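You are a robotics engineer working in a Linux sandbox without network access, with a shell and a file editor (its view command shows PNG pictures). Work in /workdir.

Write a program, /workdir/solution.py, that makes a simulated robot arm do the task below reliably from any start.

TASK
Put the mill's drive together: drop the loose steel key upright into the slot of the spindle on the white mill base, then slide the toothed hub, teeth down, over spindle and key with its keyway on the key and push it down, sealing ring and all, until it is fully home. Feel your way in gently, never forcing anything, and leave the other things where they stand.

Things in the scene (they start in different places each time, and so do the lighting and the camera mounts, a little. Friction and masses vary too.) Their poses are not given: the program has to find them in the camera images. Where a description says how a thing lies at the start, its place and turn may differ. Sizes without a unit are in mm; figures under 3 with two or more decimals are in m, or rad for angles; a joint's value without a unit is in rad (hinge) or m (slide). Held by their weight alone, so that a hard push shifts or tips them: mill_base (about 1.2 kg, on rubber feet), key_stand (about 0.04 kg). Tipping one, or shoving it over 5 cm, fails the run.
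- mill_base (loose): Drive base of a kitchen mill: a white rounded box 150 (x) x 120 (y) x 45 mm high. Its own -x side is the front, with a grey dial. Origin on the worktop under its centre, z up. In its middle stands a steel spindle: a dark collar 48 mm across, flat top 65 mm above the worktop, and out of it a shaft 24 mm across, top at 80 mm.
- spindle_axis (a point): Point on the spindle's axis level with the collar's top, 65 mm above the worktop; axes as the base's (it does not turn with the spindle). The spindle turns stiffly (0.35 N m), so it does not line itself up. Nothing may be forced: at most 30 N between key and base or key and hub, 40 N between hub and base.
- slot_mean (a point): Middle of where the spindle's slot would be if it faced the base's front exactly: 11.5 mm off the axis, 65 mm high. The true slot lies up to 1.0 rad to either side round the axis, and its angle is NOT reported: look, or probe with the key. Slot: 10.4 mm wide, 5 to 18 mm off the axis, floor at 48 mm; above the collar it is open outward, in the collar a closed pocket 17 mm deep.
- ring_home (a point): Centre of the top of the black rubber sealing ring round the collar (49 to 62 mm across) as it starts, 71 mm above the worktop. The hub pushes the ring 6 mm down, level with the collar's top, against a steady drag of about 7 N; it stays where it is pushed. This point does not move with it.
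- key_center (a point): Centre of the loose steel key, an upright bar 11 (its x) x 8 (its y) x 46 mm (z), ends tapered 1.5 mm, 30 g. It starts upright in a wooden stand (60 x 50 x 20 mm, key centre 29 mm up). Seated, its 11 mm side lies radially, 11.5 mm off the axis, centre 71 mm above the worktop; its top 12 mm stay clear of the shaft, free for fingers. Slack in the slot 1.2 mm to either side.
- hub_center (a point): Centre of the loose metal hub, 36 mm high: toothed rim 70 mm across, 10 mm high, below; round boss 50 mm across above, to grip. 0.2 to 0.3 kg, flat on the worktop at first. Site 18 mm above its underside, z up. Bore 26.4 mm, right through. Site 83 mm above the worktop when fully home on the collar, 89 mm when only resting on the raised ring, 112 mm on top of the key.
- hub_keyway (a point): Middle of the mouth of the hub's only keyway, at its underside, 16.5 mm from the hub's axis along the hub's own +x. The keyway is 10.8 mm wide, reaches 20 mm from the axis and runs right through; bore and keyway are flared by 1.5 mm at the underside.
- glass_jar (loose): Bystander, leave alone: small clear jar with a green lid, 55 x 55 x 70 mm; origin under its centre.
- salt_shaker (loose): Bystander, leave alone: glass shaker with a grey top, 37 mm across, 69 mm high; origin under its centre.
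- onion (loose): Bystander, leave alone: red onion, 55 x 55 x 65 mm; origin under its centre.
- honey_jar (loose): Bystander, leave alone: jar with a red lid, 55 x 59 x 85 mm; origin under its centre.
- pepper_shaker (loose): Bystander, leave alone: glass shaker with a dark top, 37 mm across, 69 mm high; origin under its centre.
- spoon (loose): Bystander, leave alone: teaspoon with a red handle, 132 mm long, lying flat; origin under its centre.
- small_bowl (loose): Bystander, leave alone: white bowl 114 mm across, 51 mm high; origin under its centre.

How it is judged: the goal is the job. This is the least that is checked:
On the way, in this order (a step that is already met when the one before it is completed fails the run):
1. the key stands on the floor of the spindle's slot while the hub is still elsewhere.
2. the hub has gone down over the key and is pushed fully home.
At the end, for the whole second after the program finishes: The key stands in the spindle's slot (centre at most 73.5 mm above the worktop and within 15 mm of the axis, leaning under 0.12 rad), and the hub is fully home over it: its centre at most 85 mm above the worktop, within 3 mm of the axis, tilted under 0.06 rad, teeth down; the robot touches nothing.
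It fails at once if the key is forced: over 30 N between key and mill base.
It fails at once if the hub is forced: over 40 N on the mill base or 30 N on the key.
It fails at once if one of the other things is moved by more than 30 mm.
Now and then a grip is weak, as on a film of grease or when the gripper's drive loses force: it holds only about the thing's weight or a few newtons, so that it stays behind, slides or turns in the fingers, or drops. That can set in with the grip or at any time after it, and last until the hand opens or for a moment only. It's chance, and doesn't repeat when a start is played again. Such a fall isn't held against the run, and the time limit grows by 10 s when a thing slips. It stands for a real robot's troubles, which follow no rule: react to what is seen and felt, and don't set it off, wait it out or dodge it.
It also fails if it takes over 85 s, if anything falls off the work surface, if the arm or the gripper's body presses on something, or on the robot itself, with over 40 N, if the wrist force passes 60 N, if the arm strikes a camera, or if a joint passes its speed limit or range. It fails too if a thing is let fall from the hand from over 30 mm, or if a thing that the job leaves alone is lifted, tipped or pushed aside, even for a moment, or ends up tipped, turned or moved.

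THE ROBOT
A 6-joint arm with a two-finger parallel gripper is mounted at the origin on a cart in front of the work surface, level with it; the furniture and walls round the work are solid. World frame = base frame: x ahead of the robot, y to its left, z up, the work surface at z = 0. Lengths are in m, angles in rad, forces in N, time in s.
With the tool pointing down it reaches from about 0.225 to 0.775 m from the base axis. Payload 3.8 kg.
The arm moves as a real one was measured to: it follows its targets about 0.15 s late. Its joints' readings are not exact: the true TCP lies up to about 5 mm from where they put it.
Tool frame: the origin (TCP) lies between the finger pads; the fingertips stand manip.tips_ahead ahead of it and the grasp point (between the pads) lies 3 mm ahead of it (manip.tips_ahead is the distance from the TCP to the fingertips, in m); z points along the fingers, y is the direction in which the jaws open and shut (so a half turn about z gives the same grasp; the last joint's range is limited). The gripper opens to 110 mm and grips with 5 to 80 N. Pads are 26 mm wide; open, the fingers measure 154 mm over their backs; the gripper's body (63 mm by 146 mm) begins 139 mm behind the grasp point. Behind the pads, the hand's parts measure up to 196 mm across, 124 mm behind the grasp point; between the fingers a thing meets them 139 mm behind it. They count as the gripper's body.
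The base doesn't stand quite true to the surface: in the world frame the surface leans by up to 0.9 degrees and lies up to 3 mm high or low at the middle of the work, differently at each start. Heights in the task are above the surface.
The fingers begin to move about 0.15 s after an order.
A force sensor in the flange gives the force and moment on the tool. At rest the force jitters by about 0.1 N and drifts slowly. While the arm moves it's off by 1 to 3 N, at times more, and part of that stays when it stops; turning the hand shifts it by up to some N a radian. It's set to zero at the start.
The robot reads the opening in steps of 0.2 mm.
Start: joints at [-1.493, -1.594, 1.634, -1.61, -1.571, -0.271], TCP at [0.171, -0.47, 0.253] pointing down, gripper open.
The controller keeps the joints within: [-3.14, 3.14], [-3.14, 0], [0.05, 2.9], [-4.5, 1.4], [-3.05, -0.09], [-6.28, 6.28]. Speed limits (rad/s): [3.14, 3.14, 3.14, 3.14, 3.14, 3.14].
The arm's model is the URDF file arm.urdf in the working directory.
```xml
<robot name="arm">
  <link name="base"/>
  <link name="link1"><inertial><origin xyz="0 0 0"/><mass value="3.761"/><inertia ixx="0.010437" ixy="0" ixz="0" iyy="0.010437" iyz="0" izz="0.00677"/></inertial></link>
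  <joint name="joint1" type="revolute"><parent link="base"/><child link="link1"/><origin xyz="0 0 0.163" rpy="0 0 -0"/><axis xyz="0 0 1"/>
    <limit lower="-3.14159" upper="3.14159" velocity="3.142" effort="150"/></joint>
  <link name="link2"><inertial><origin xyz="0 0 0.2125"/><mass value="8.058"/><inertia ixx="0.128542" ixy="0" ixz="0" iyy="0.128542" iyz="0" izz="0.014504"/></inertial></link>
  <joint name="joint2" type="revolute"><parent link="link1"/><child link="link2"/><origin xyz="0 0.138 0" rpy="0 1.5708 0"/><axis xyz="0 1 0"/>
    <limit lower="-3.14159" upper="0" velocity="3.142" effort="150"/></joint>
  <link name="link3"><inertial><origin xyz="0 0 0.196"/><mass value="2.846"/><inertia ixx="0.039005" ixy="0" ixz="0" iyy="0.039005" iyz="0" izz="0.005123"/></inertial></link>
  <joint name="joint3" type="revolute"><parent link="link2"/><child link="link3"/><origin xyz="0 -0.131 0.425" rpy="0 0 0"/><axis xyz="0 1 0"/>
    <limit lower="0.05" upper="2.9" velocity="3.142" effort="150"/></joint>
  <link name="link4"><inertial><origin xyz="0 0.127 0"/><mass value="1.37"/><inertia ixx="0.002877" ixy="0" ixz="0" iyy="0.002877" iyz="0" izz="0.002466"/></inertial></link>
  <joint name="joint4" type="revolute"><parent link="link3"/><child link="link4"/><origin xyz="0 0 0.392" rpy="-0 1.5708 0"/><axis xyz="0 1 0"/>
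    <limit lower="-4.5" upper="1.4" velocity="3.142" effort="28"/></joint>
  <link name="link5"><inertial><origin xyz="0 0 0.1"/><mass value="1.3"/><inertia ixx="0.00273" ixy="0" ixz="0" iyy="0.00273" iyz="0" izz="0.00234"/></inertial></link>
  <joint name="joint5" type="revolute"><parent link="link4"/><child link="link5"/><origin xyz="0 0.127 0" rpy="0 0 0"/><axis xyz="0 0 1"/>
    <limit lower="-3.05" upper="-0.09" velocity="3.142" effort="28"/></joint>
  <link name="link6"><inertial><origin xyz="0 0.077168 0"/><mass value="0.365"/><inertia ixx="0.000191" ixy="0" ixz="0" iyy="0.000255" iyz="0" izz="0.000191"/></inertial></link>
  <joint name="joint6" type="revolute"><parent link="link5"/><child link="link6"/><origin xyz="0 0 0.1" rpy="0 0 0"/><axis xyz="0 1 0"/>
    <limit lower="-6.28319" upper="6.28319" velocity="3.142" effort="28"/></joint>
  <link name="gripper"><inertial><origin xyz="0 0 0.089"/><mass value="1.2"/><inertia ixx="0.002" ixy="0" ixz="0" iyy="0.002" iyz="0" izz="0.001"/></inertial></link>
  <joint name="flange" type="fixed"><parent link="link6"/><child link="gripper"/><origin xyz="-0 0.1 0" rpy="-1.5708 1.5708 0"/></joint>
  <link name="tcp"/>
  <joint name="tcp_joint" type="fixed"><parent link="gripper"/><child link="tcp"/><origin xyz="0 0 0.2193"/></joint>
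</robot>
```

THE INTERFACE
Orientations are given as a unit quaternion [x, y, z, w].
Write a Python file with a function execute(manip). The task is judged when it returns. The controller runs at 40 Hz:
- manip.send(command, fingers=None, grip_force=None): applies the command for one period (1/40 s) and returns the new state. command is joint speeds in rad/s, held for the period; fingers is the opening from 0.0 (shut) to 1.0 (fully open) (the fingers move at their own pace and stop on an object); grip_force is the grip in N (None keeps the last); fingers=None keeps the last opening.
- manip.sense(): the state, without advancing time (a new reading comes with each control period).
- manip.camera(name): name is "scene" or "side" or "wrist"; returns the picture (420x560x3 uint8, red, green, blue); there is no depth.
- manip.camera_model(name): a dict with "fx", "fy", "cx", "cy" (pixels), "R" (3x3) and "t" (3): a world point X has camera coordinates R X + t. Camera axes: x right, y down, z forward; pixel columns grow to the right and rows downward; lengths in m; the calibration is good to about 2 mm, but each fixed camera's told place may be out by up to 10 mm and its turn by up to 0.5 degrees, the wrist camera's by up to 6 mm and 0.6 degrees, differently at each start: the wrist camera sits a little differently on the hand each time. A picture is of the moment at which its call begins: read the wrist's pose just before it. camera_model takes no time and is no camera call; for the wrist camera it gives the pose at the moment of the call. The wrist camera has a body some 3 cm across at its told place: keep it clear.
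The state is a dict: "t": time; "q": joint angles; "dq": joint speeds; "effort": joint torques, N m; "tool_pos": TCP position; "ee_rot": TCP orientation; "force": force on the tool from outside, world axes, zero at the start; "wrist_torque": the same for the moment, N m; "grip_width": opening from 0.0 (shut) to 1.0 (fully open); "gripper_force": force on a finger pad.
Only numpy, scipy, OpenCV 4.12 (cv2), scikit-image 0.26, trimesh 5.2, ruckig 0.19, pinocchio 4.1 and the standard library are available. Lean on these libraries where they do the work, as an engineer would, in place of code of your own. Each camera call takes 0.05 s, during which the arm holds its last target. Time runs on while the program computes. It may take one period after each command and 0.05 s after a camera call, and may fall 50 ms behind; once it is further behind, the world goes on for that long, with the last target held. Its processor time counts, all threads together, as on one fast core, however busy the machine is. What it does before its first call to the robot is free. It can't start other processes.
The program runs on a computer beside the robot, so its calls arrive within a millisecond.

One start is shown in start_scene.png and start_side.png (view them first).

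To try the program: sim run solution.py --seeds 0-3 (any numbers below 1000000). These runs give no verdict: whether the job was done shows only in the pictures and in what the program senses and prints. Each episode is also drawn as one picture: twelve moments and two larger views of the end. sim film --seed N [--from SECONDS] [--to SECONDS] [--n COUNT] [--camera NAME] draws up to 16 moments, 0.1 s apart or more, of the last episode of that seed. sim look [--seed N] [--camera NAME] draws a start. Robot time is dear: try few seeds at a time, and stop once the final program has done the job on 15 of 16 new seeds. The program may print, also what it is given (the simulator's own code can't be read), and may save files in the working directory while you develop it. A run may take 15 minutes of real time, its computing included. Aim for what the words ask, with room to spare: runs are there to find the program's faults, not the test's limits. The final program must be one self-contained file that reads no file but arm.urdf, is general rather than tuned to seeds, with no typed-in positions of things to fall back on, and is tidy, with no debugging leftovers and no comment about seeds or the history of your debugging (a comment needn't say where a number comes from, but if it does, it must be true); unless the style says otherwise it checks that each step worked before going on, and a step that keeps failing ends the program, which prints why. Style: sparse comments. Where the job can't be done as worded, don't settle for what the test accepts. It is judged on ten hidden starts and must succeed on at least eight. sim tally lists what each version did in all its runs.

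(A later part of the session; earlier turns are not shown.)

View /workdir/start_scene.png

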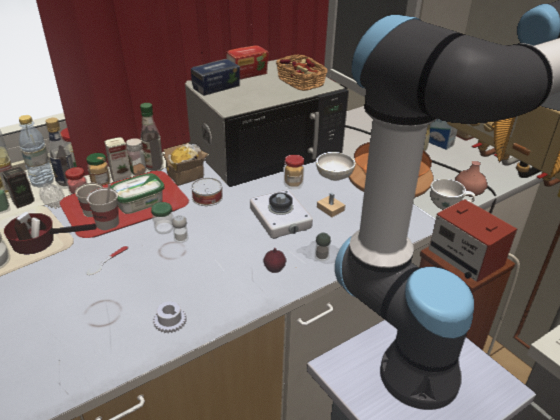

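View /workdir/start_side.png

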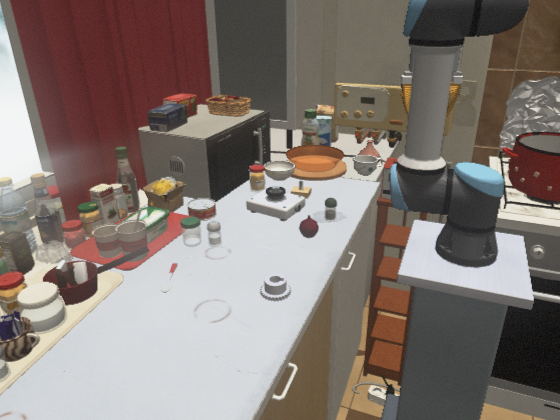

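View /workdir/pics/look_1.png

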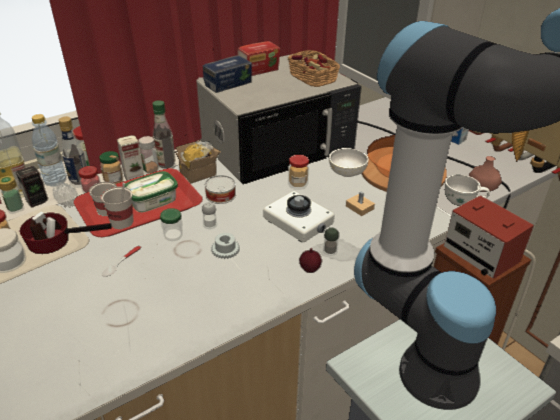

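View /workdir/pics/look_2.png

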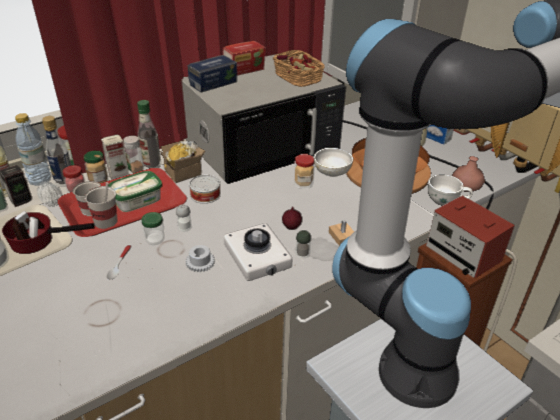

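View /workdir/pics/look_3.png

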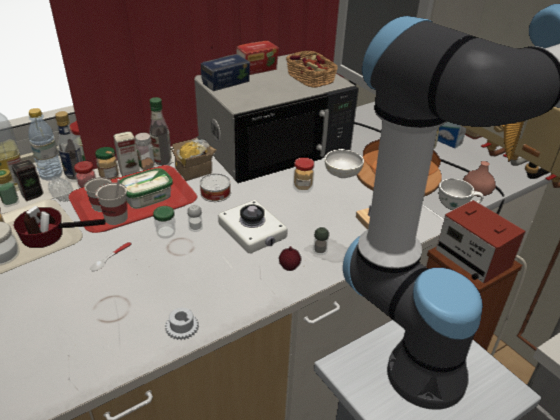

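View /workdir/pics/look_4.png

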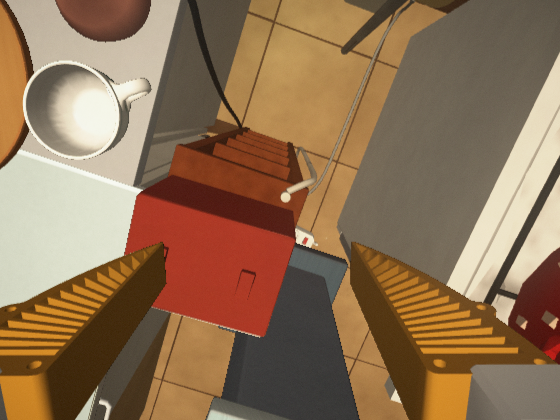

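```bash
mkdir -p /workdir/dev/d; cd /workdir; cat > dev/p0.py <<'E'
import numpy as np, os, time
from scipy.spatial.transform import Rotation as Ro
def execute(m):
    np.set_printoptions(precision=4,suppress=True)
    s=m.sense(); print(s); print(m.tips_ahead, os.getcwd(), [a for a in dir(m) if not a.startswith('_')])
    for n in ('scene','side','wrist'):
        c=m.camera_model(n); R=np.array(c['R']);t=np.array(c['t']); print(n,c,'pos',-R.T@t)
    Rt=Ro.from_quat(s['ee_rot']).as_matrix()
    print(Rt); print('cam in tool',Rt.T@(-R.T@t-s['tool_pos'])); print(Rt.T@R.T)
E
sim run dev/p0.py --seeds 0
```

```text
seed 0: ran (1.3 s)
  peaks (forces smoothed over 0.04 s; joint_speed as a share of its limit): {'wrist_N': 0.04, 'joint_speed': 0.0}
  printed:
    {'t': 0.0, 'q': array([-1.4933, -1.5943,  1.6338, -1.6103, -1.5708, -0.2713]), 'dq': array([ 0.0004, -0.0001, -0.0011, -0.0003, -0.0009, -0.0003]), 'effort': array([ -0.1198, -23.1102, -24.5664,  -2.841 ,  -0.0016,   0.0102]), 'tool_pos': array([ 0.1709, -0.4699,  0.2531]), 'ee_rot': array([ 0.5737,  0.8191,  0.    , -0.    ]), 'force': array([0., 0., 0.]), 'wrist_torque': array([-0.    , -0.0004,  0.0002]), 'gripper_force': 0.0, 'grip_width': 1.0005067873303168}
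    0.022 /workdir ['PlanningError', 'camera', 'camera_model', 'send', 'sense', 'tips_ahead']
    scene {'fx': 555.8406058137772, 'fy': 555.8406058137772, 'cx': 266.18847894417786, 'cy': 216.64199443285798, 'R': array([[-0.5881, -0.8082, -0.0302],
           [-0.4822,  0.3804, -0.7892],
           [ 0.6493, -0.4496, -0.6134]]), 't': array([0.3  , 0.288, 1.086])} pos [-0.3898  0.6211  0.9025]
    side {'fx': 452.34150295131553, 'fy': 452.34150295131553, 'cx': 282.17381335139623, 'cy': 208.36199405150907, 'R': array([[-0.9212, -0.3889, -0.0146],
           [-0.1421,  0.3712, -0.9176],
           [ 0.3623, -0.8432, -0.3972]]), 't': array([0.477 , 0.1288, 1.1895])} pos [0.0268 1.1407 0.5976]
    wrist {'fx': 393.2179320495281, 'fy': 393.2179320495281, 'cx': 278.5925025006884, 'cy': 215.20441178059068, 'R': array([[-0.9396, -0.3423,  0.0002],
           [-0.3318,  0.9109,  0.2454],
           [-0.0842,  0.2305, -0.9694]]), 't': array([-0.0097,  0.4518,  0.5804])} pos [ 0.1897 -0.5487  0.4518]
    [[-0.3418  0.9398 -0.    ]
     [ 0.9398  0.3418  0.    ]
     [ 0.      0.     -1.    ]]
    cam in tool [-0.0805 -0.0092 -0.1987]
    [[-0.0006  0.9694  0.2454]
     [-1.     -0.0005 -0.0003]
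     [-0.0002 -0.2454  0.9694]]
1 run
```

```bash
cd /workdir; cat > dev/g.py <<'E'
import numpy as np
R=np.array([[-0.5881, -0.8082, -0.0302],[-0.4822,  0.3804, -0.7892],[ 0.6493, -0.4496, -0.6134]]);t=np.array([0.3  , 0.288, 1.086])
def bp(u,v,z):
    d=R.T@np.array([(u-266.2)/555.8,(v-216.6)/555.8,1]);c=-R.T@t
    return (c+d*(z-c[2])/d[2]).round(3)
for n,a in dict(sp=(281,201,.07),key=(331,205,.02),hub=(170,318,.01),mw1=(229,187,0),mw2=(340,148,0),mwtop=(222,117,.2),honey=(294,183,0),bowl=(335,170,.02),edge1=(40,408,0),edge2=(330,282,0),tin=(207,198,0),tray=(185,205,0),bottle=(153,180,0),spoon=(110,260,0),pan=(95,228,.05),hub1=(222,250,0.01)).items(): print(n,bp(*a))
E
python3 dev/g.py; for s in 4 5 6 7 8 9 10 11 12; do sim look --seed $s >/dev/null; done; python3 -c "
import cv2,numpy as np
ims=[cv2.imread(f'pics/look_{i}.png')[100:380,60:460] for i in range(5,14)]
cv2.imwrite('dev/m.png',np.vstack([np.hstack(ims[i:i+3]) for i in (0,3,6)]))"
```

View /workdir/dev/m.png

```text
sp [ 0.52  -0.056  0.07 ]
key [ 0.478 -0.19   0.02 ]
hub [0.397 0.336 0.01 ]
mw1 [ 0.743 -0.038  0.   ]
mw2 [ 0.705 -0.427  0.   ]
mwtop [ 0.781 -0.057  0.2  ]
honey [ 0.643 -0.195  0.   ]
bowl [ 0.598 -0.31   0.02 ]
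edge1 [0.357 0.632 0.   ]
edge2 [ 0.278 -0.012  0.   ]
tin [0.736 0.04  0.   ]
tray [ 0.745  0.104 -0.   ]
bottle [ 0.912  0.117 -0.   ]
spoon [0.662 0.36  0.   ]
pan [0.738 0.356 0.05 ]
hub1 [0.514 0.13  0.01 ]
```

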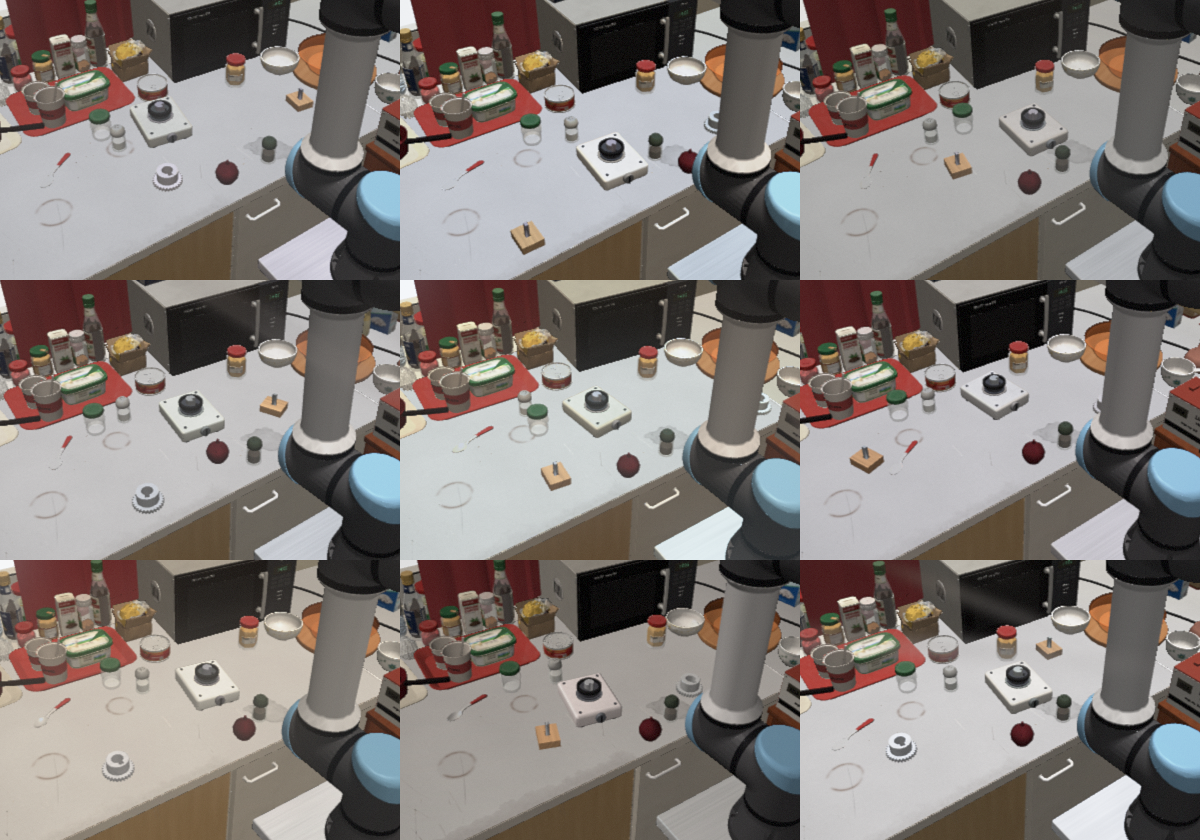

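```bash
cd /workdir; cat > dev/arm.py <<'E'
import numpy as np, pinocchio as pin, pickle, cv2
from scipy.spatial.transform import Rotation as Rot
DT=1/40
def down(yaw):
    c,s=np.cos(yaw),np.sin(yaw)
    return np.array([[c,s,0],[s,-c,0],[0,0,-1.]])
class Arm:
    def __init__(s,m):
        s.m=m; s.model=pin.buildModelFromUrdf('arm.urdf'); s.data=s.model.createData(); s.f=s.model.getFrameId('tcp')
        s.st=m.sense(); s.q=np.array(s.st['q']); s.log=[]; s.shots=[]
        s.p,R=s.fk(s.q); s.yaw=np.arctan2(R[1,0],R[0,0])
    def fk(s,q):
        pin.framesForwardKinematics(s.model,s.data,q); T=s.data.oMf[s.f]; return T.translation.copy(),T.rotation.copy()
    def ik(s,p,R,q):
        for _ in range(10):
            p0,R0=s.fk(q); e=np.r_[p-p0,pin.log3(R@R0.T)]
            if e@e<1e-12: break
            q=q+np.linalg.solve(pin.computeFrameJacobian(s.model,s.data,q,s.f,pin.LOCAL_WORLD_ALIGNED),e)
        return q
    def step(s,p=None,yaw=None,**k):
        if p is not None: s.p=np.array(p,float)
        if yaw is not None: s.yaw=yaw
        q=s.ik(s.p,down(s.yaw),s.q); v=np.clip((q-s.q)/DT,-2.5,2.5); s.q=s.q+v*DT
        s.st=s.m.send(v,**k); s.log.append(dict(s.st,qc=s.q.copy(),pc=s.p.copy()))
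    def wait(s,T,**k):
        for _ in range(int(round(T/DT))): s.step(**k)
    def move(s,p,yaw=None,v=0.35,w=1.6):
        p0,y0=s.p.copy(),s.yaw; p=np.array(p,float); yaw=y0 if yaw is None else yaw
        d=np.linalg.norm(p-p0); T=max(1.5*d/v,1.5*abs(yaw-y0)/w,np.sqrt(6*d/1.2),.3); n=int(T/DT)+1
        for i in range(1,n+1):
            u=i/n; u=u*u*(3-2*u); s.step(p0+(p-p0)*u,y0+(yaw-y0)*u)
    def shot(s,tag,name='wrist'):
        st=s.m.sense(); c=s.m.camera_model(name); im=s.m.camera(name)
        s.shots.append(dict(tag=tag,name=name,st=st,cam=c,im=im))
E
cat dev/arm.py > dev/p1.py; cat >> dev/p1.py <<'E'
def execute(m):
    a=Arm(m); print(a.yaw)
    a.shot('s0','scene'); a.shot('s0','side')
    a.move([.40,-.25,.28],np.pi); a.wait(.4); a.shot('sv')
    a.move([.42,0,.28]); a.wait(.4); a.shot('sv')
    a.move([.42,.25,.28]); a.wait(.4); a.shot('sv')
    for z in (.15,.07): a.move([.397,.336,z]); a.wait(.4); a.shot('hub')
    a.move([.397,.336,.07],np.pi/2); a.wait(.4); a.shot('hub')
    a.move([.397,.336,.07],0); a.wait(.4); a.shot('hub')
    a.move([.397,.336,.18]); a.move([.52,-.056,.18]); a.wait(.4); a.shot('sp')
    a.move([.52,-.056,.125]); a.wait(.4); a.shot('sp')
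    a.move([.57,-.056,.125]); a.wait(.4); a.shot('sp')
    a.move([.52,-.056,.125],np.pi/2); a.wait(.4); a.shot('sp')
    a.move([.52,-.056,.125],np.pi); a.wait(.4); a.shot('sp')
    a.move([.478,-.19,.15],np.pi);a.wait(.4); a.shot('key')
    a.wait(1.2,fingers=0.3); a.shot('key')
    a.move([.478,-.19,.09],np.pi);a.wait(.4); a.shot('key')
    a.move([.478,-.19,.09],np.pi/2);a.wait(.4); a.shot('key')
    a.move([.478,-.19,.09],0);a.wait(.4); a.shot('key')
    a.wait(1,fingers=0.); a.shot('key'); a.shot('s1','scene'); a.shot('s1','side')
    pickle.dump((a.shots,a.log),open('dev/d/p1.pkl','wb'))
E
sim run dev/p1.py --seeds 0; cat > dev/sheet.py <<'E'
import pickle,sys,cv2,numpy as np
def sheet(ims,out,cols=3):
    ims=list(ims)
    while len(ims)%cols: ims.append(ims[0]*0)
    cv2.imwrite(out,np.vstack([np.hstack(ims[i:i+cols]) for i in range(0,len(ims),cols)])[...,::-1])
if __name__=='__main__':
    sh,log=pickle.load(open(sys.argv[1],'rb'))
    sheet([s['im'] for s in sh[int(sys.argv[2]):int(sys.argv[3])]],sys.argv[4])
E
python3 dev/sheet.py dev/d/p1.pkl 2 11 dev/m.png;python3 dev/sheet.py dev/d/p1.pkl 11 22 dev/m2.png
```

View /workdir/dev/m.png

View /workdir/dev/m2.png

```text
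seed 0: ran (29.97 s)
  peaks (forces smoothed over 0.04 s; joint_speed as a share of its limit): {'wrist_N': 1.44, 'joint_speed': 0.51}
  printed:
    1.9196169805966279
seed 0 drawn, picture: /workdir/pics/film_2_0.png
1 run
```

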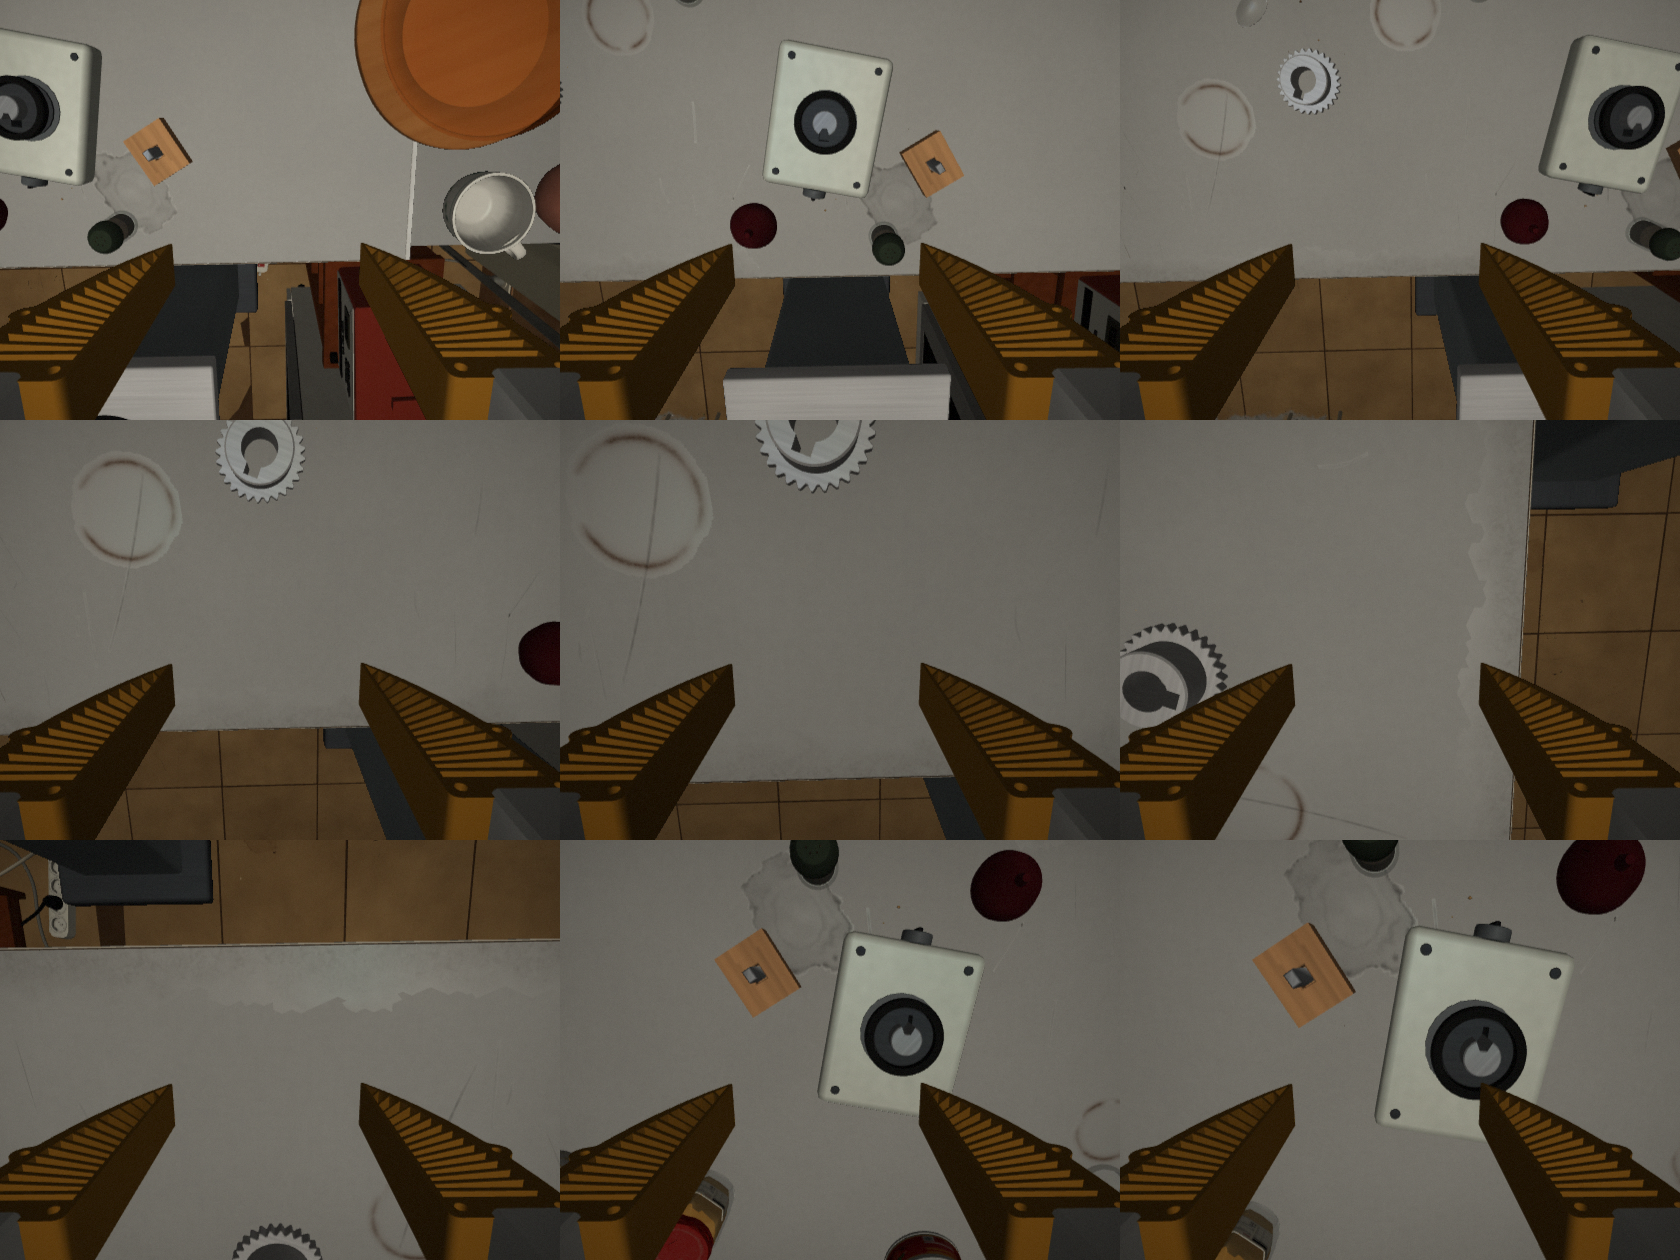

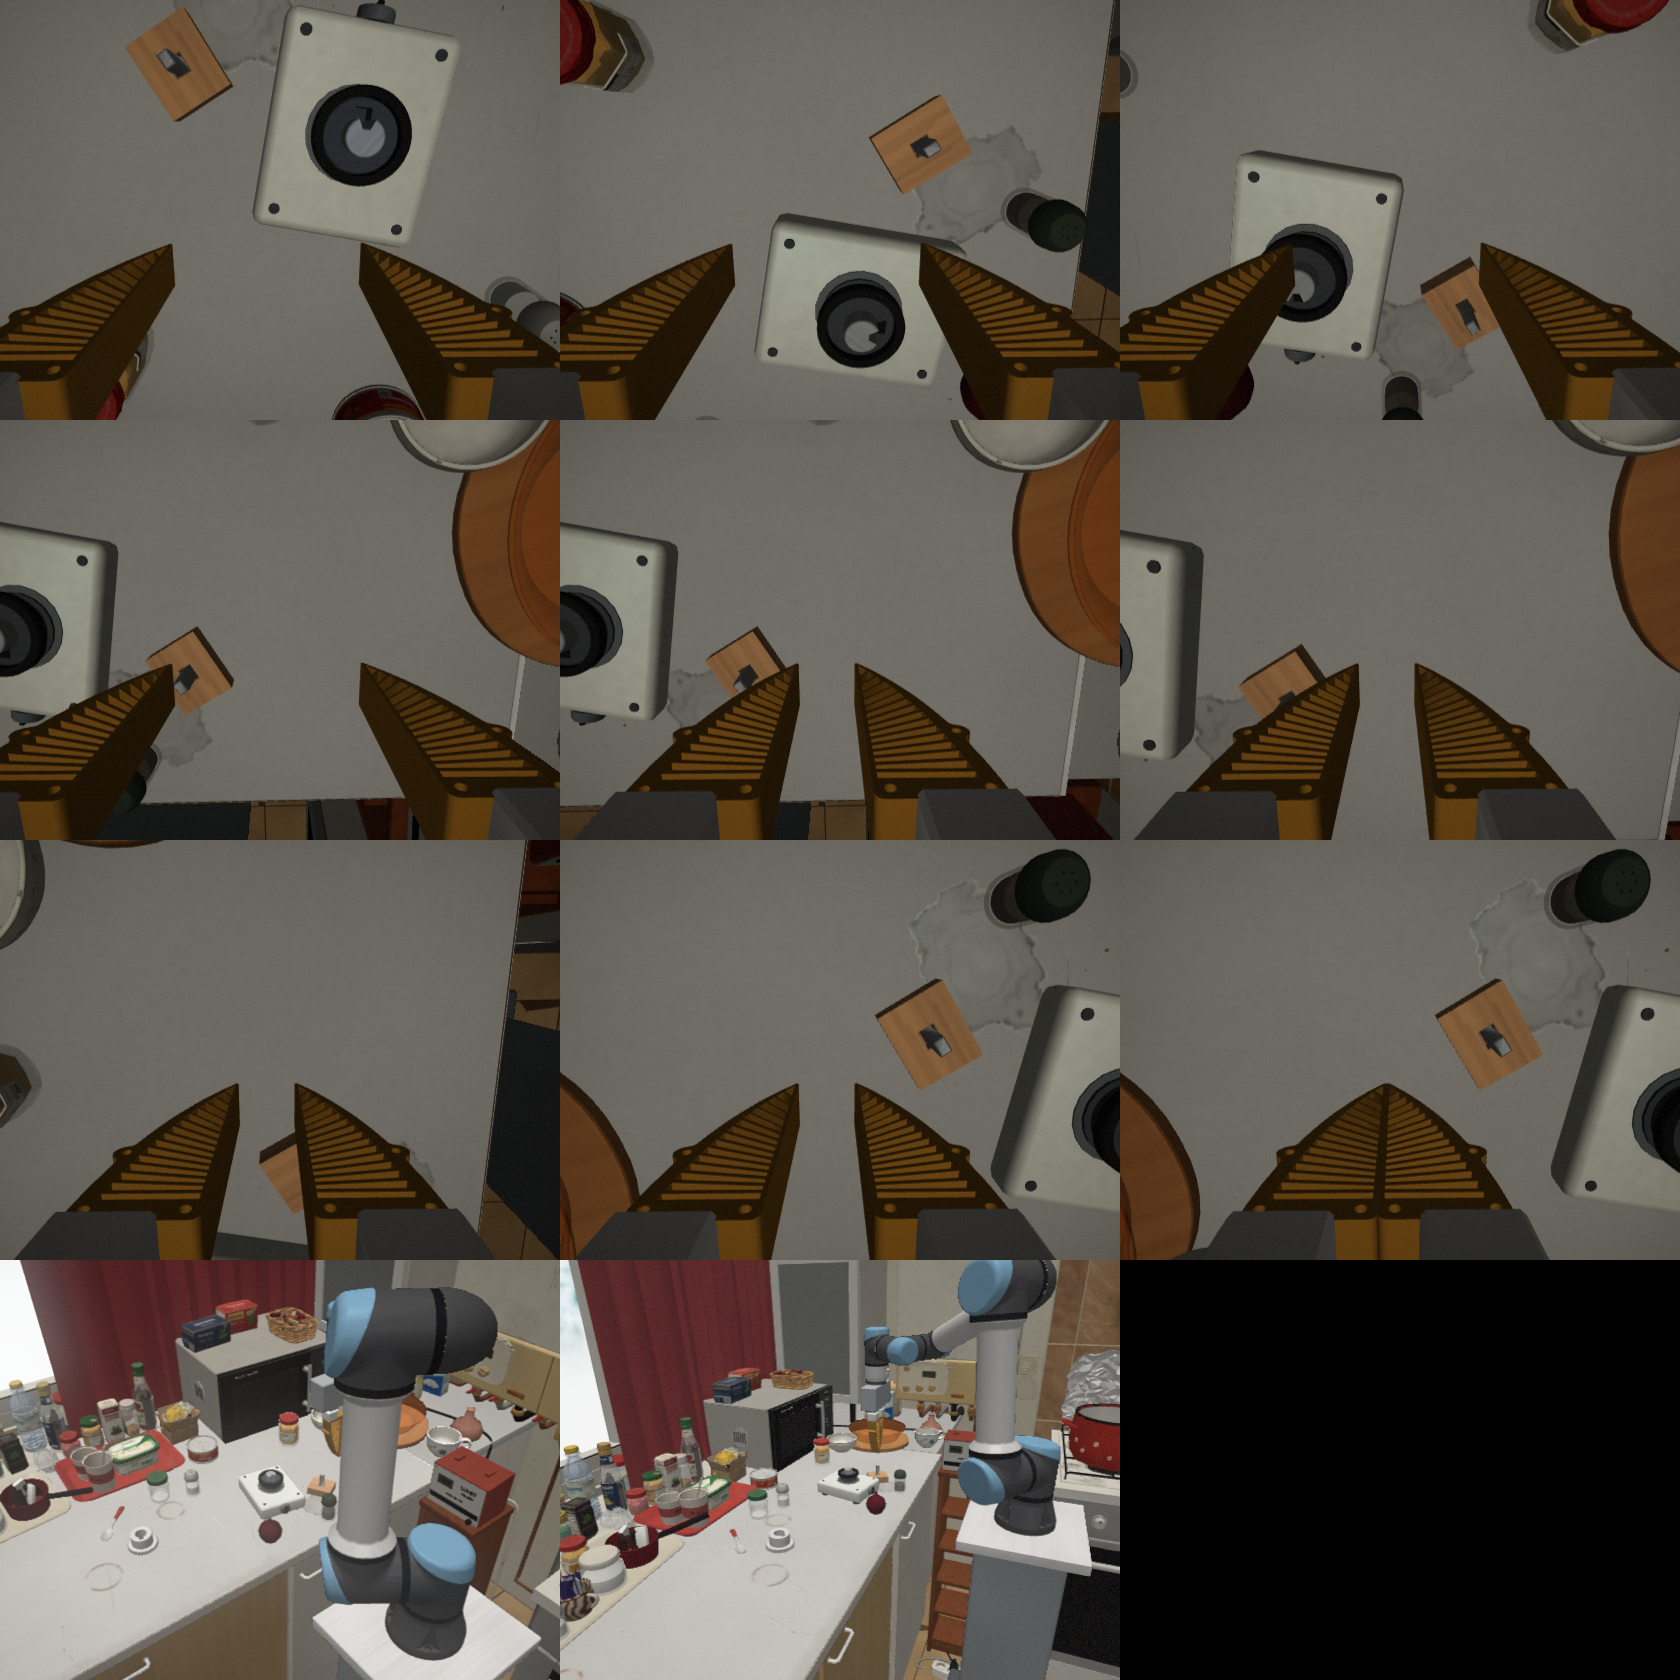

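```bash
cd /workdir; cat > dev/z.py <<'E'
import pickle,cv2,numpy as np
from sheet import sheet
np.set_printoptions(precision=4,suppress=True,linewidth=160)
sh,log=pickle.load(open('dev/d/p1.pkl','rb'))
def crop(i,u,v,r=55,g=1.8):
    im=cv2.getRectSubPix(sh[i]['im'],(2*r,2*r),(u,v)); return np.clip(cv2.resize(im,(440,440),interpolation=cv2.INTER_CUBIC)*g,0,255).astype('uint8')
sheet([crop(11,360,135),crop(10,360,210),crop(12,300,325),crop(9,343,197),crop(11,178,65),crop(12,362,145),crop(18,372,195),crop(13,345,312),crop(4,188,80,45,1.4),crop(5,260,40,55,1.4),crop(3,370,163,40),crop(3,265,122,40)],'dev/m.png',4)
for s in sh: 
    l=min(log,key=lambda l:abs(l['t']-s['st']['t'])); print(s['tag'],round(s['st']['t'],2),(s['st']['tool_pos']-l['pc'])*1e3,s['st']['force'],s['st']['wrist_torque'],round(s['st']['grip_width'],3))
for l in log[40:85:2]: print(round(l['t'],3),(l['tool_pos']-l['pc'])*1e3,l['force'])
print([(round(l['t'],2),round(l['grip_width'],3)) for l in log[-42::2]])
E
python3 dev/z.py
```

View /workdir/dev/m.png

```text
s0 0.0 [-0.2252 -0.2165 -0.0242] [0. 0. 0.] [-0.     -0.0004  0.0002] 1.001
s0 0.05 [-0.2255 -0.2369 -0.0157] [-0.0563 -0.008   0.0217] [-0.003  -0.0003 -0.0011] 1.001
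sv 1.88 [-0.0149 -0.03    0.0065] [-7.3401 -3.1307 -0.2744] [-0.102   0.2275 -0.0564] 1.001
sv 3.45 [ 0.0124 -0.0731  0.0198] [-7.2802 -3.3789 -0.0422] [-0.1024  0.2306 -0.0562] 1.001
sv 5.03 [ 0.013  -0.0598  0.02  ] [-7.3531 -3.2727 -0.3429] [-0.0807  0.2263 -0.051 ] 1.001
hub 6.38 [ 0.0042 -0.0307  0.0531] [-6.8056 -3.0922 -0.2591] [-0.0831  0.2123 -0.0584] 1.001
hub 7.47 [-0.0092  0.0163  0.0593] [-6.9172 -3.1972 -0.1633] [-0.085   0.2087 -0.05  ] 1.001
hub 9.4 [0.0145 0.0209 0.0109] [ 2.2542 -0.8514  0.1867] [ 0.0081 -0.0903  0.0083] 1.001
hub 11.32 [-0.0087  0.025   0.002 ] [  4.1197 -10.0374  -0.1657] [-0.3164 -0.173  -0.0612] 1.001
sp 14.3 [0.0139 0.0167 0.0452] [ 4.4546 -9.5264 -0.0612] [-0.3131 -0.1771 -0.068 ] 1.001
sp 15.28 [-0.0051  0.0045  0.037 ] [  4.4169 -10.2026   0.2316] [-0.326  -0.1694 -0.0674] 1.001
sp 16.23 [-0.051   0.0213 -0.0032] [ 4.3318 -9.8588 -0.2849] [-0.3305 -0.1632 -0.0677] 1.001
sp 18.15 [0.0243 0.0127 0.0073] [ 2.7363 -0.7187  0.088 ] [-0.0153 -0.1125 -0.0012] 1.001
sp 20.07 [0.0279 0.009  0.0299] [-6.8828 -2.9839  0.0804] [-0.0911  0.2127 -0.0531] 1.001
key 21.38 [0.038  0.0384 0.0117] [-7.2244 -2.7908  0.4557] [-0.0854  0.2279 -0.0577] 1.001
key 22.62 [ 0.0124 -0.0115  0.0224] [-6.9336 -2.765   0.1414] [-0.0824  0.2247 -0.0593] 0.299
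key 23.62 [0.0092 0.0026 0.0549] [-7.0247 -3.228   0.1151] [-0.0994  0.2268 -0.0554] 0.299
key 25.55 [ 0.0051 -0.014  -0.0043] [ 2.0431 -0.9513  0.2831] [-0.0161 -0.0886 -0.0024] 0.299
key 27.48 [ 0.0188 -0.0068  0.0142] [ 4.4513 -9.6552  0.0073] [-0.3274 -0.1789 -0.0721] 0.299
key 28.52 [ 0.0159 -0.0147  0.0082] [ 4.623  -9.8176  0.0574] [-0.3302 -0.1743 -0.0686] 0.004
s1 28.57 [ 0.01   -0.0299  0.0065] [ 5.1462 -9.8277  0.268 ] [-0.3285 -0.1746 -0.0657] 0.004
s1 28.62 [ 0.0167 -0.0004  0.016 ] [ 4.5973 -9.6439 -0.166 ] [-0.3303 -0.1722 -0.0712] 0.004
1.125 [-28.6067 -28.5542  -3.3336] [-5.5963 -0.5156 -0.0599]
1.175 [-26.6978 -26.6627  -3.1124] [-5.4923 -2.1905 -0.0403]
1.225 [-24.4577 -24.409   -2.8848] [-5.4949 -1.4882 -0.0239]
1.275 [-21.8416 -21.7857  -2.5619] [-6.6221 -1.8147  0.0705]
1.325 [-18.892  -18.8277  -2.1733] [-7.0047 -1.7695 -0.279 ]
1.375 [-15.5755 -15.4925  -1.8043] [-6.2828 -0.941  -0.9963]
1.425 [-11.8872 -11.8287  -1.3268] [-6.119  -2.2527 -1.1231]
1.475 [-7.8487 -7.8298 -0.8863] [-6.3871 -2.0036  0.0844]
1.525 [-4.3612 -4.3547 -0.4344] [-6.8274 -1.9627  0.3853]
1.575 [-2.2431 -2.2461 -0.2139] [-6.9427 -2.3525 -0.0678]
1.625 [-1.0925 -1.1347 -0.0867] [-6.8227 -2.6584  0.4029]
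1.675 [-0.5542 -0.5636 -0.0609] [-7.1908 -3.0224 -0.2105]
1.725 [-0.2696 -0.2677 -0.0246] [-7.1973 -2.8656 -0.4244]
1.775 [-0.1209 -0.1313 -0.0048] [-7.1895 -2.7463 -0.1802]
1.825 [-0.0541 -0.071  -0.0085] [-7.0907 -3.1977 -0.1471]
1.875 [-0.0149 -0.03    0.0065] [-7.3401 -3.1307 -0.2744]
1.975 [-0.1105 -1.4438  0.0063] [-7.1552 -3.4675 -0.3214]
2.025 [-0.4203 -5.2923  0.0102] [-7.2042 -3.5953 -0.4597]
2.075 [ -0.8272 -10.4967  -0.0412] [-7.2672 -4.4528 -0.5254]
2.125 [ -1.2844 -16.141   -0.0956] [-7.8833 -4.5212 -0.3159]
2.175 [ -1.716  -21.671   -0.1231] [-7.9551 -4.6237 -0.0774]
2.225 [ -2.0631 -26.8075  -0.1062] [-7.9656 -4.7726  0.2575]
2.275 [ -2.327  -31.332   -0.0897] [-6.8758 -3.8872  0.3258]
[(27.45, 0.299), (27.55, 0.299), (27.6, 0.299), (27.65, 0.299), (27.7, 0.273), (27.75, 0.147), (27.8, 0.05), (27.85, 0.018), (27.9, 0.006), (27.95, 0.004), (28.0, 0.004), (28.05, 0.004), (28.1, 0.004), (28.15, 0.004), (28.2, 0.004), (28.25, 0.004), (28.3, 0.004), (28.35, 0.004), (28.4, 0.004), (28.45, 0.004), (28.5, 0.004)]
```

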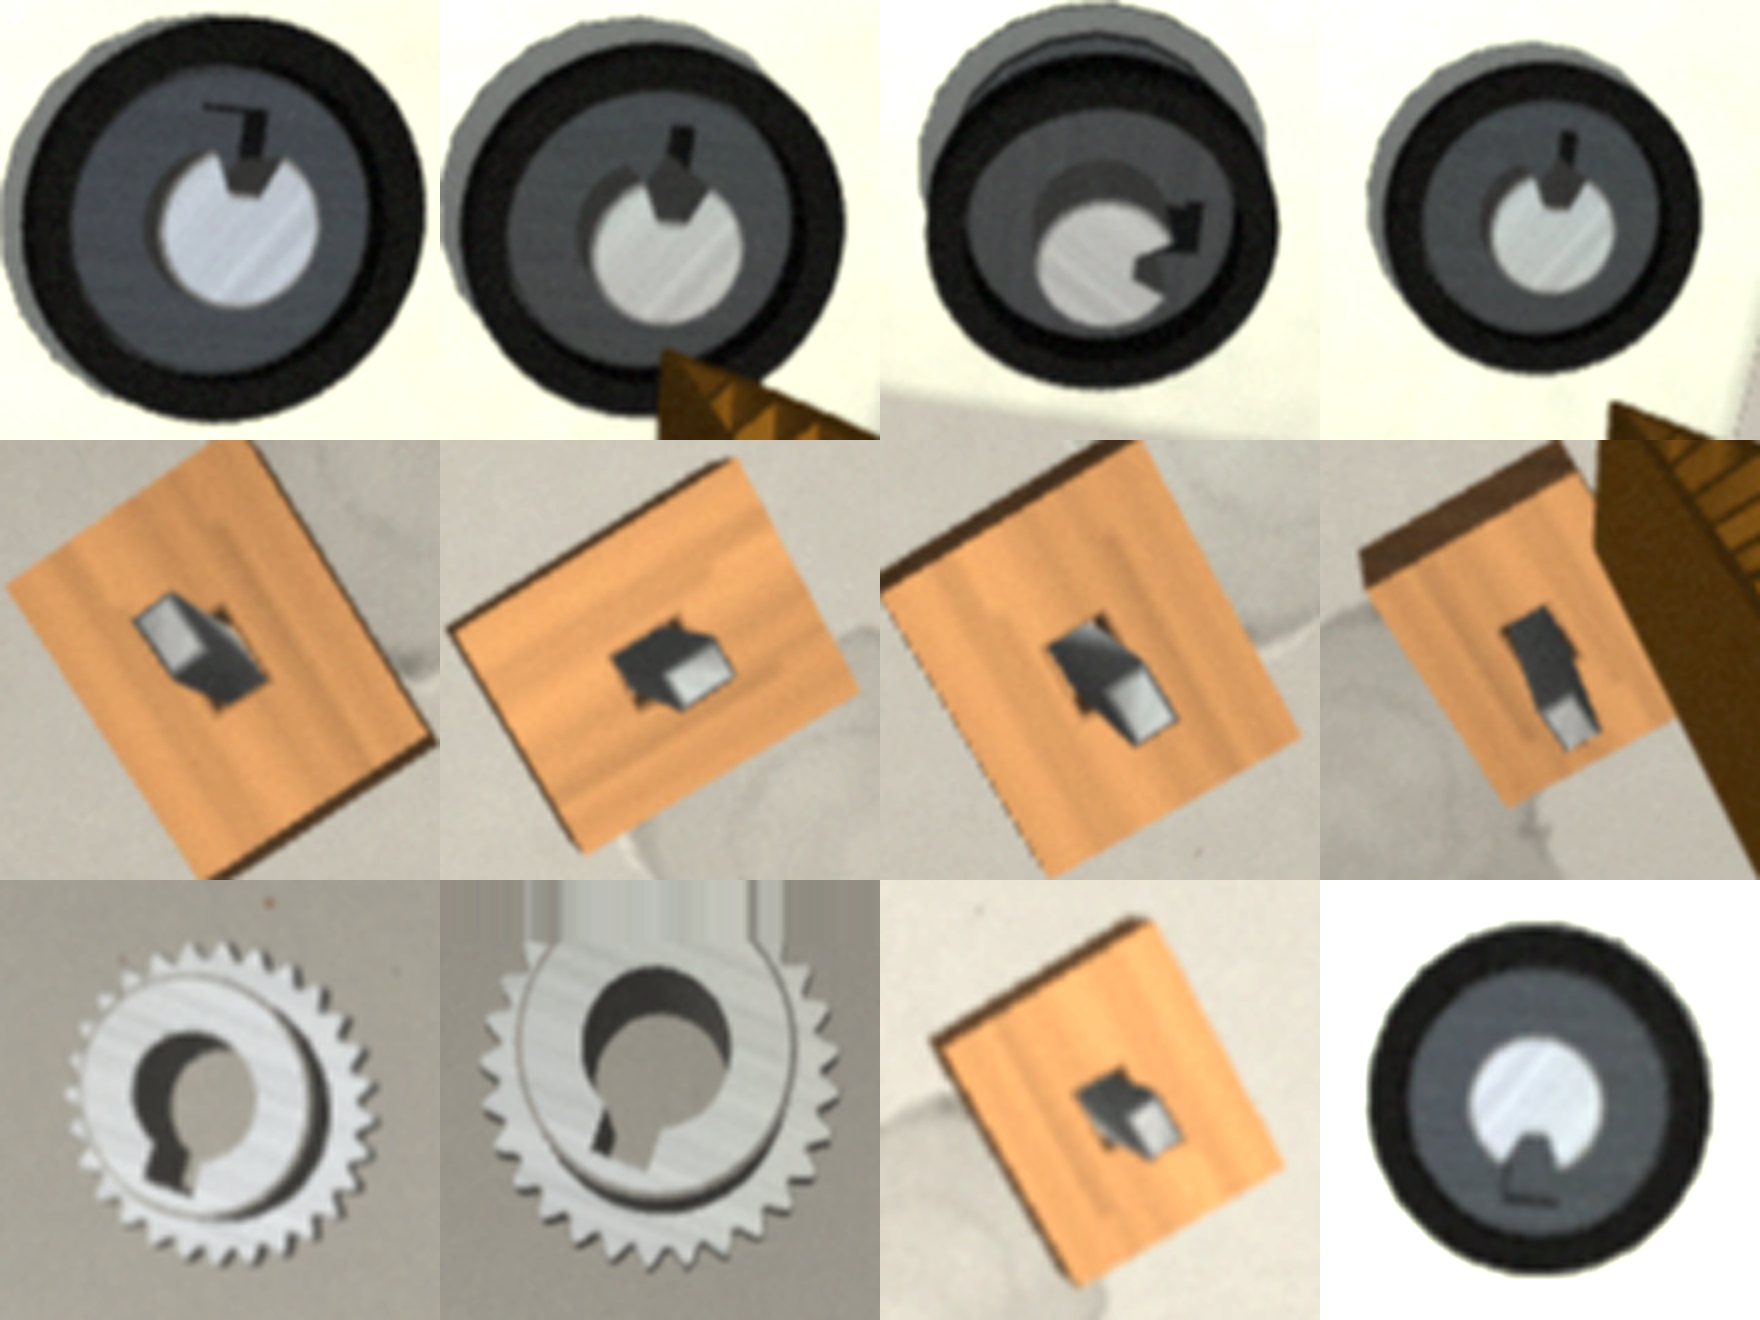

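```bash
cd /workdir; cat > dev/ba.py <<'E'
import pickle,cv2,numpy as np
from scipy.spatial.transform import Rotation as Rot
from scipy.optimize import least_squares
np.set_printoptions(precision=3,suppress=True,linewidth=160)
sh,log=pickle.load(open('dev/d/p1.pkl','rb'))
W=[s for s in sh if s['name']=='wrist']
for s in W:
    s['Rt']=Rot.from_quat(s['st']['ee_rot']).as_matrix(); s['pt']=s['st']['tool_pos']; R=np.array(s['cam']['R']); t=np.array(s['cam']['t'])
    s['Rc']=s['Rt'].T@R.T; s['pc']=s['Rt'].T@(-R.T@t-s['pt'])
print([ (s['pc']*1e3).round(2) for s in W[:6]])
c=W[0]['cam']
def proj(s,X,x,tool=False):
    T=X if tool else (X-s['pt'])@s['Rt']
    C=(T-W[0]['pc']-x[:3]*1e-3)@(Rot.from_rotvec(x[3:6]*1e-3).as_matrix()@W[0]['Rc'])
    n=C[:,:2]/C[:,2:]; n=n*(1+x[7]*1e-3*(n**2).sum(1,keepdims=True))
    return n*c['fx']*(1+x[6]*1e-3)+[c['cx']+x[8],c['cy']+x[9]]
def bp(s,u,v,z):
    R=np.array(s['cam']['R']); o=-R.T@s['cam']['t']; d=R.T@[(u-c['cx'])/c['fx'],(v-c['cy'])/c['fy'],1]; return o+d*(z-o[2])/d[2]
X0=np.array([bp(W[1],u,v,.045) for u,v in [(231,55),(318,71),(296,185),(215,170)]])
obs=[]
for i,s in enumerate(W):
    g=s['im'][...,1].astype(np.float32)
    m=cv2.morphologyEx(g,cv2.MORPH_BLACKHAT,cv2.getStructuringElement(cv2.MORPH_ELLIPSE,(17,17)))
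    n,lab,st,ce=cv2.connectedComponentsWithStats((m>50).astype('uint8'))
    for j,p in enumerate(proj(s,X0,np.zeros(10))):
        d=np.linalg.norm(ce-p,axis=1); k=d.argmin()
        if d[k]<24 and 25<st[k,4]<200 and st[k,4]>.65*st[k,2]*st[k,3] and 8<ce[k][0]<552 and abs(st[k,2]-st[k,3])<3:
            w=cv2.dilate((lab==k).astype('uint8'),np.ones((3,3)))*np.clip(m,15,60); w=np.where(w>0,w-15,0); yy,xx=np.mgrid[:420,:560]
            obs.append((i,j,np.array([(w*xx).sum(),(w*yy).sum()])/w.sum(),st[k,4]))
print(len(obs))
for name,pri in (('6',[3,3,.01,6,6,6,.001,.001,.001,.001]),('f',[3,3,.01,6,6,6,30,.001,.001,.001]),('fk',[3,3,.01,6,6,6,30,100,.001,.001]),('fkc',[3,3,.01,6,6,6,30,100,5,5])):
    def res(z):
        X=X0+z[10:].reshape(4,3)*1e-3
        return np.r_[np.concatenate([proj(W[i],X[j:j+1],z)[0]-p for i,j,p,_ in obs])/.2,z[:10]/pri]
    r=least_squares(res,np.zeros(22)); X=X0+r.x[10:].reshape(4,3)*1e-3
    print(name,r.x[:10],'rms',np.sqrt(np.mean(r.fun[:-10]**2))*.2,np.linalg.norm(X-np.roll(X,1,0),axis=1)*1e3,X[:,2]*1e3)
    print(proj(W[0],np.array([[-.013,.055,.022],[.013,.055,.022],[-.013,-.055,.022],[.013,-.055,.022]]),r.x,True).ravel())
for (i,j,p,a),e in zip(obs,r.fun[:-10].reshape(-1,2)*.2): print(i,j,p,a,e)
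im=cv2.resize(W[4]['im'][220:420,80:480],None,fx=4,fy=4,interpolation=cv2.INTER_CUBIC); im=np.clip(im*2.,0,255).astype('uint8')
for sy in(-1,1):
  for sx in(-1,1):
    for p in proj(W[0],np.array([[sx*.013,sy*.055,z] for z in np.arange(.022,-.1,-.01)]),r.x,True): cv2.circle(im,tuple(((p-[80,220]+.5)*4).astype(int).tolist()),2,(0,255,255),-1)
cv2.imwrite('dev/m.png',im[...,::-1])
E
python3 dev/ba.py
```

View /workdir/dev/m.png

```text
[array([ -80.45,   -9.25, -198.72]), array([ -80.45,   -9.22, -198.72]), array([ -80.45,   -9.23, -198.7 ]), array([ -80.46,   -9.23, -198.72]), array([ -80.47,   -9.25, -198.72]), array([ -80.46,   -9.24, -198.72])]
34
6 [-5.011  1.301 -0.     5.444 -0.54  21.526 -0.    -0.     0.    -0.   ] rms 0.33711698275890445 [120.619  90.73  120.768  90.481] [49.592 48.857 48.235 48.916]
[172.269 245.011 176.013 285.837 358.873 240.954 357.627 281.881]
f [-4.808  1.447 -0.     5.938  0.302 21.549 -6.182 -0.     0.    -0.   ] rms 0.3145420151078459 [120.576  90.634 120.734  90.411] [51.717 50.616 50.127 51.125]
[172.951 244.186 176.683 284.772 358.436 240.12  357.189 280.801]
fk [-4.639  1.529 -0.     6.203  0.112 21.652 -4.901 -7.989  0.    -0.   ] rms 0.301309680644928 [120.538  90.449 120.616  90.396] [52.213 51.043 50.667 51.415]
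[172.902 244.025 176.655 284.645 358.567 239.929 357.31  280.65 ]
fkc [-5.134  1.078 -0.     7.407 -2.753 21.366 -5.101 -5.99   1.11  -1.806] rms 0.26941240826026175 [120.677  90.48  120.757  90.475] [52.196 50.982 50.539 51.329]
[172.8   244.172 176.54  284.792 358.409 240.055 357.201 280.75 ]
0 1 [73.771 56.397] 56 [-0.204  0.038]
0 2 [ 68.378 172.102] 45 [-0.298 -0.016]
1 0 [231.364  54.633] 55 [-0.237  0.402]
1 1 [318.187  71.212] 53 [-0.348  0.464]
1 2 [296.219 184.971] 42 [-0.07   0.074]
1 3 [215.138 170.7  ] 44 [-0.083  0.179]
2 0 [475.42   49.687] 53 [0.022 0.425]
2 2 [520.743 180.203] 43 [ 0.002 -0.01 ]
2 3 [442.569 166.047] 44 [ 0.331 -0.096]
7 1 [274.524 249.628] 64 [ 0.475 -0.599]
7 2 [300.298 110.579] 82 [ 0.422 -0.618]
7 3 [408.217 130.479] 80 [ 0.603 -0.382]
8 1 [274.705 273.577] 86 [-0.001 -0.144]
8 2 [305.588 109.058] 121 [ 0.011 -0.172]
8 3 [434.848 133.029] 108 [0.261 0.036]
9 0 [396.044 229.388] 94 [-0.125  0.525]
9 1 [273.489 208.135] 100 [-0.479  0.281]
9 2 [305.743  28.554] 136 [-0.55  0.27]
9 3 [441.134  54.938] 129 [-0.367  0.416]
10 0 [212.143 351.661] 79 [-0.03  -0.127]
10 1 [228.983 243.356] 91 [-0.062 -0.407]
10 3 [361.546 373.853] 73 [ 0.137 -0.296]
11 0 [133.236 176.524] 107 [-0.076 -0.07 ]
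11 1 [261.007 198.44 ] 99 [ 0.178 -0.287]
11 2 [235.734 346.473] 78 [ 0.266 -0.33 ]
12 1 [ 81.71  140.317] 97 [-0.114 -0.02 ]
13 1 [ 81.631 140.303] 96 [-0.102 -0.046]
13 2 [ 73.677 287.009] 74 [ 0.02  -0.007]
14 1 [ 33.374 146.355] 151 [-0.127  0.05 ]
14 2 [ 28.915 324.775] 111 [ 0.214 -0.033]
16 1 [470.469 345.593] 101 [-0.065  0.15 ]
16 2 [527.02  173.897] 140 [0.196 0.104]
17 1 [470.476 345.546] 100 [-0.017  0.142]
17 2 [526.998 173.809] 138 [0.217 0.107]
```

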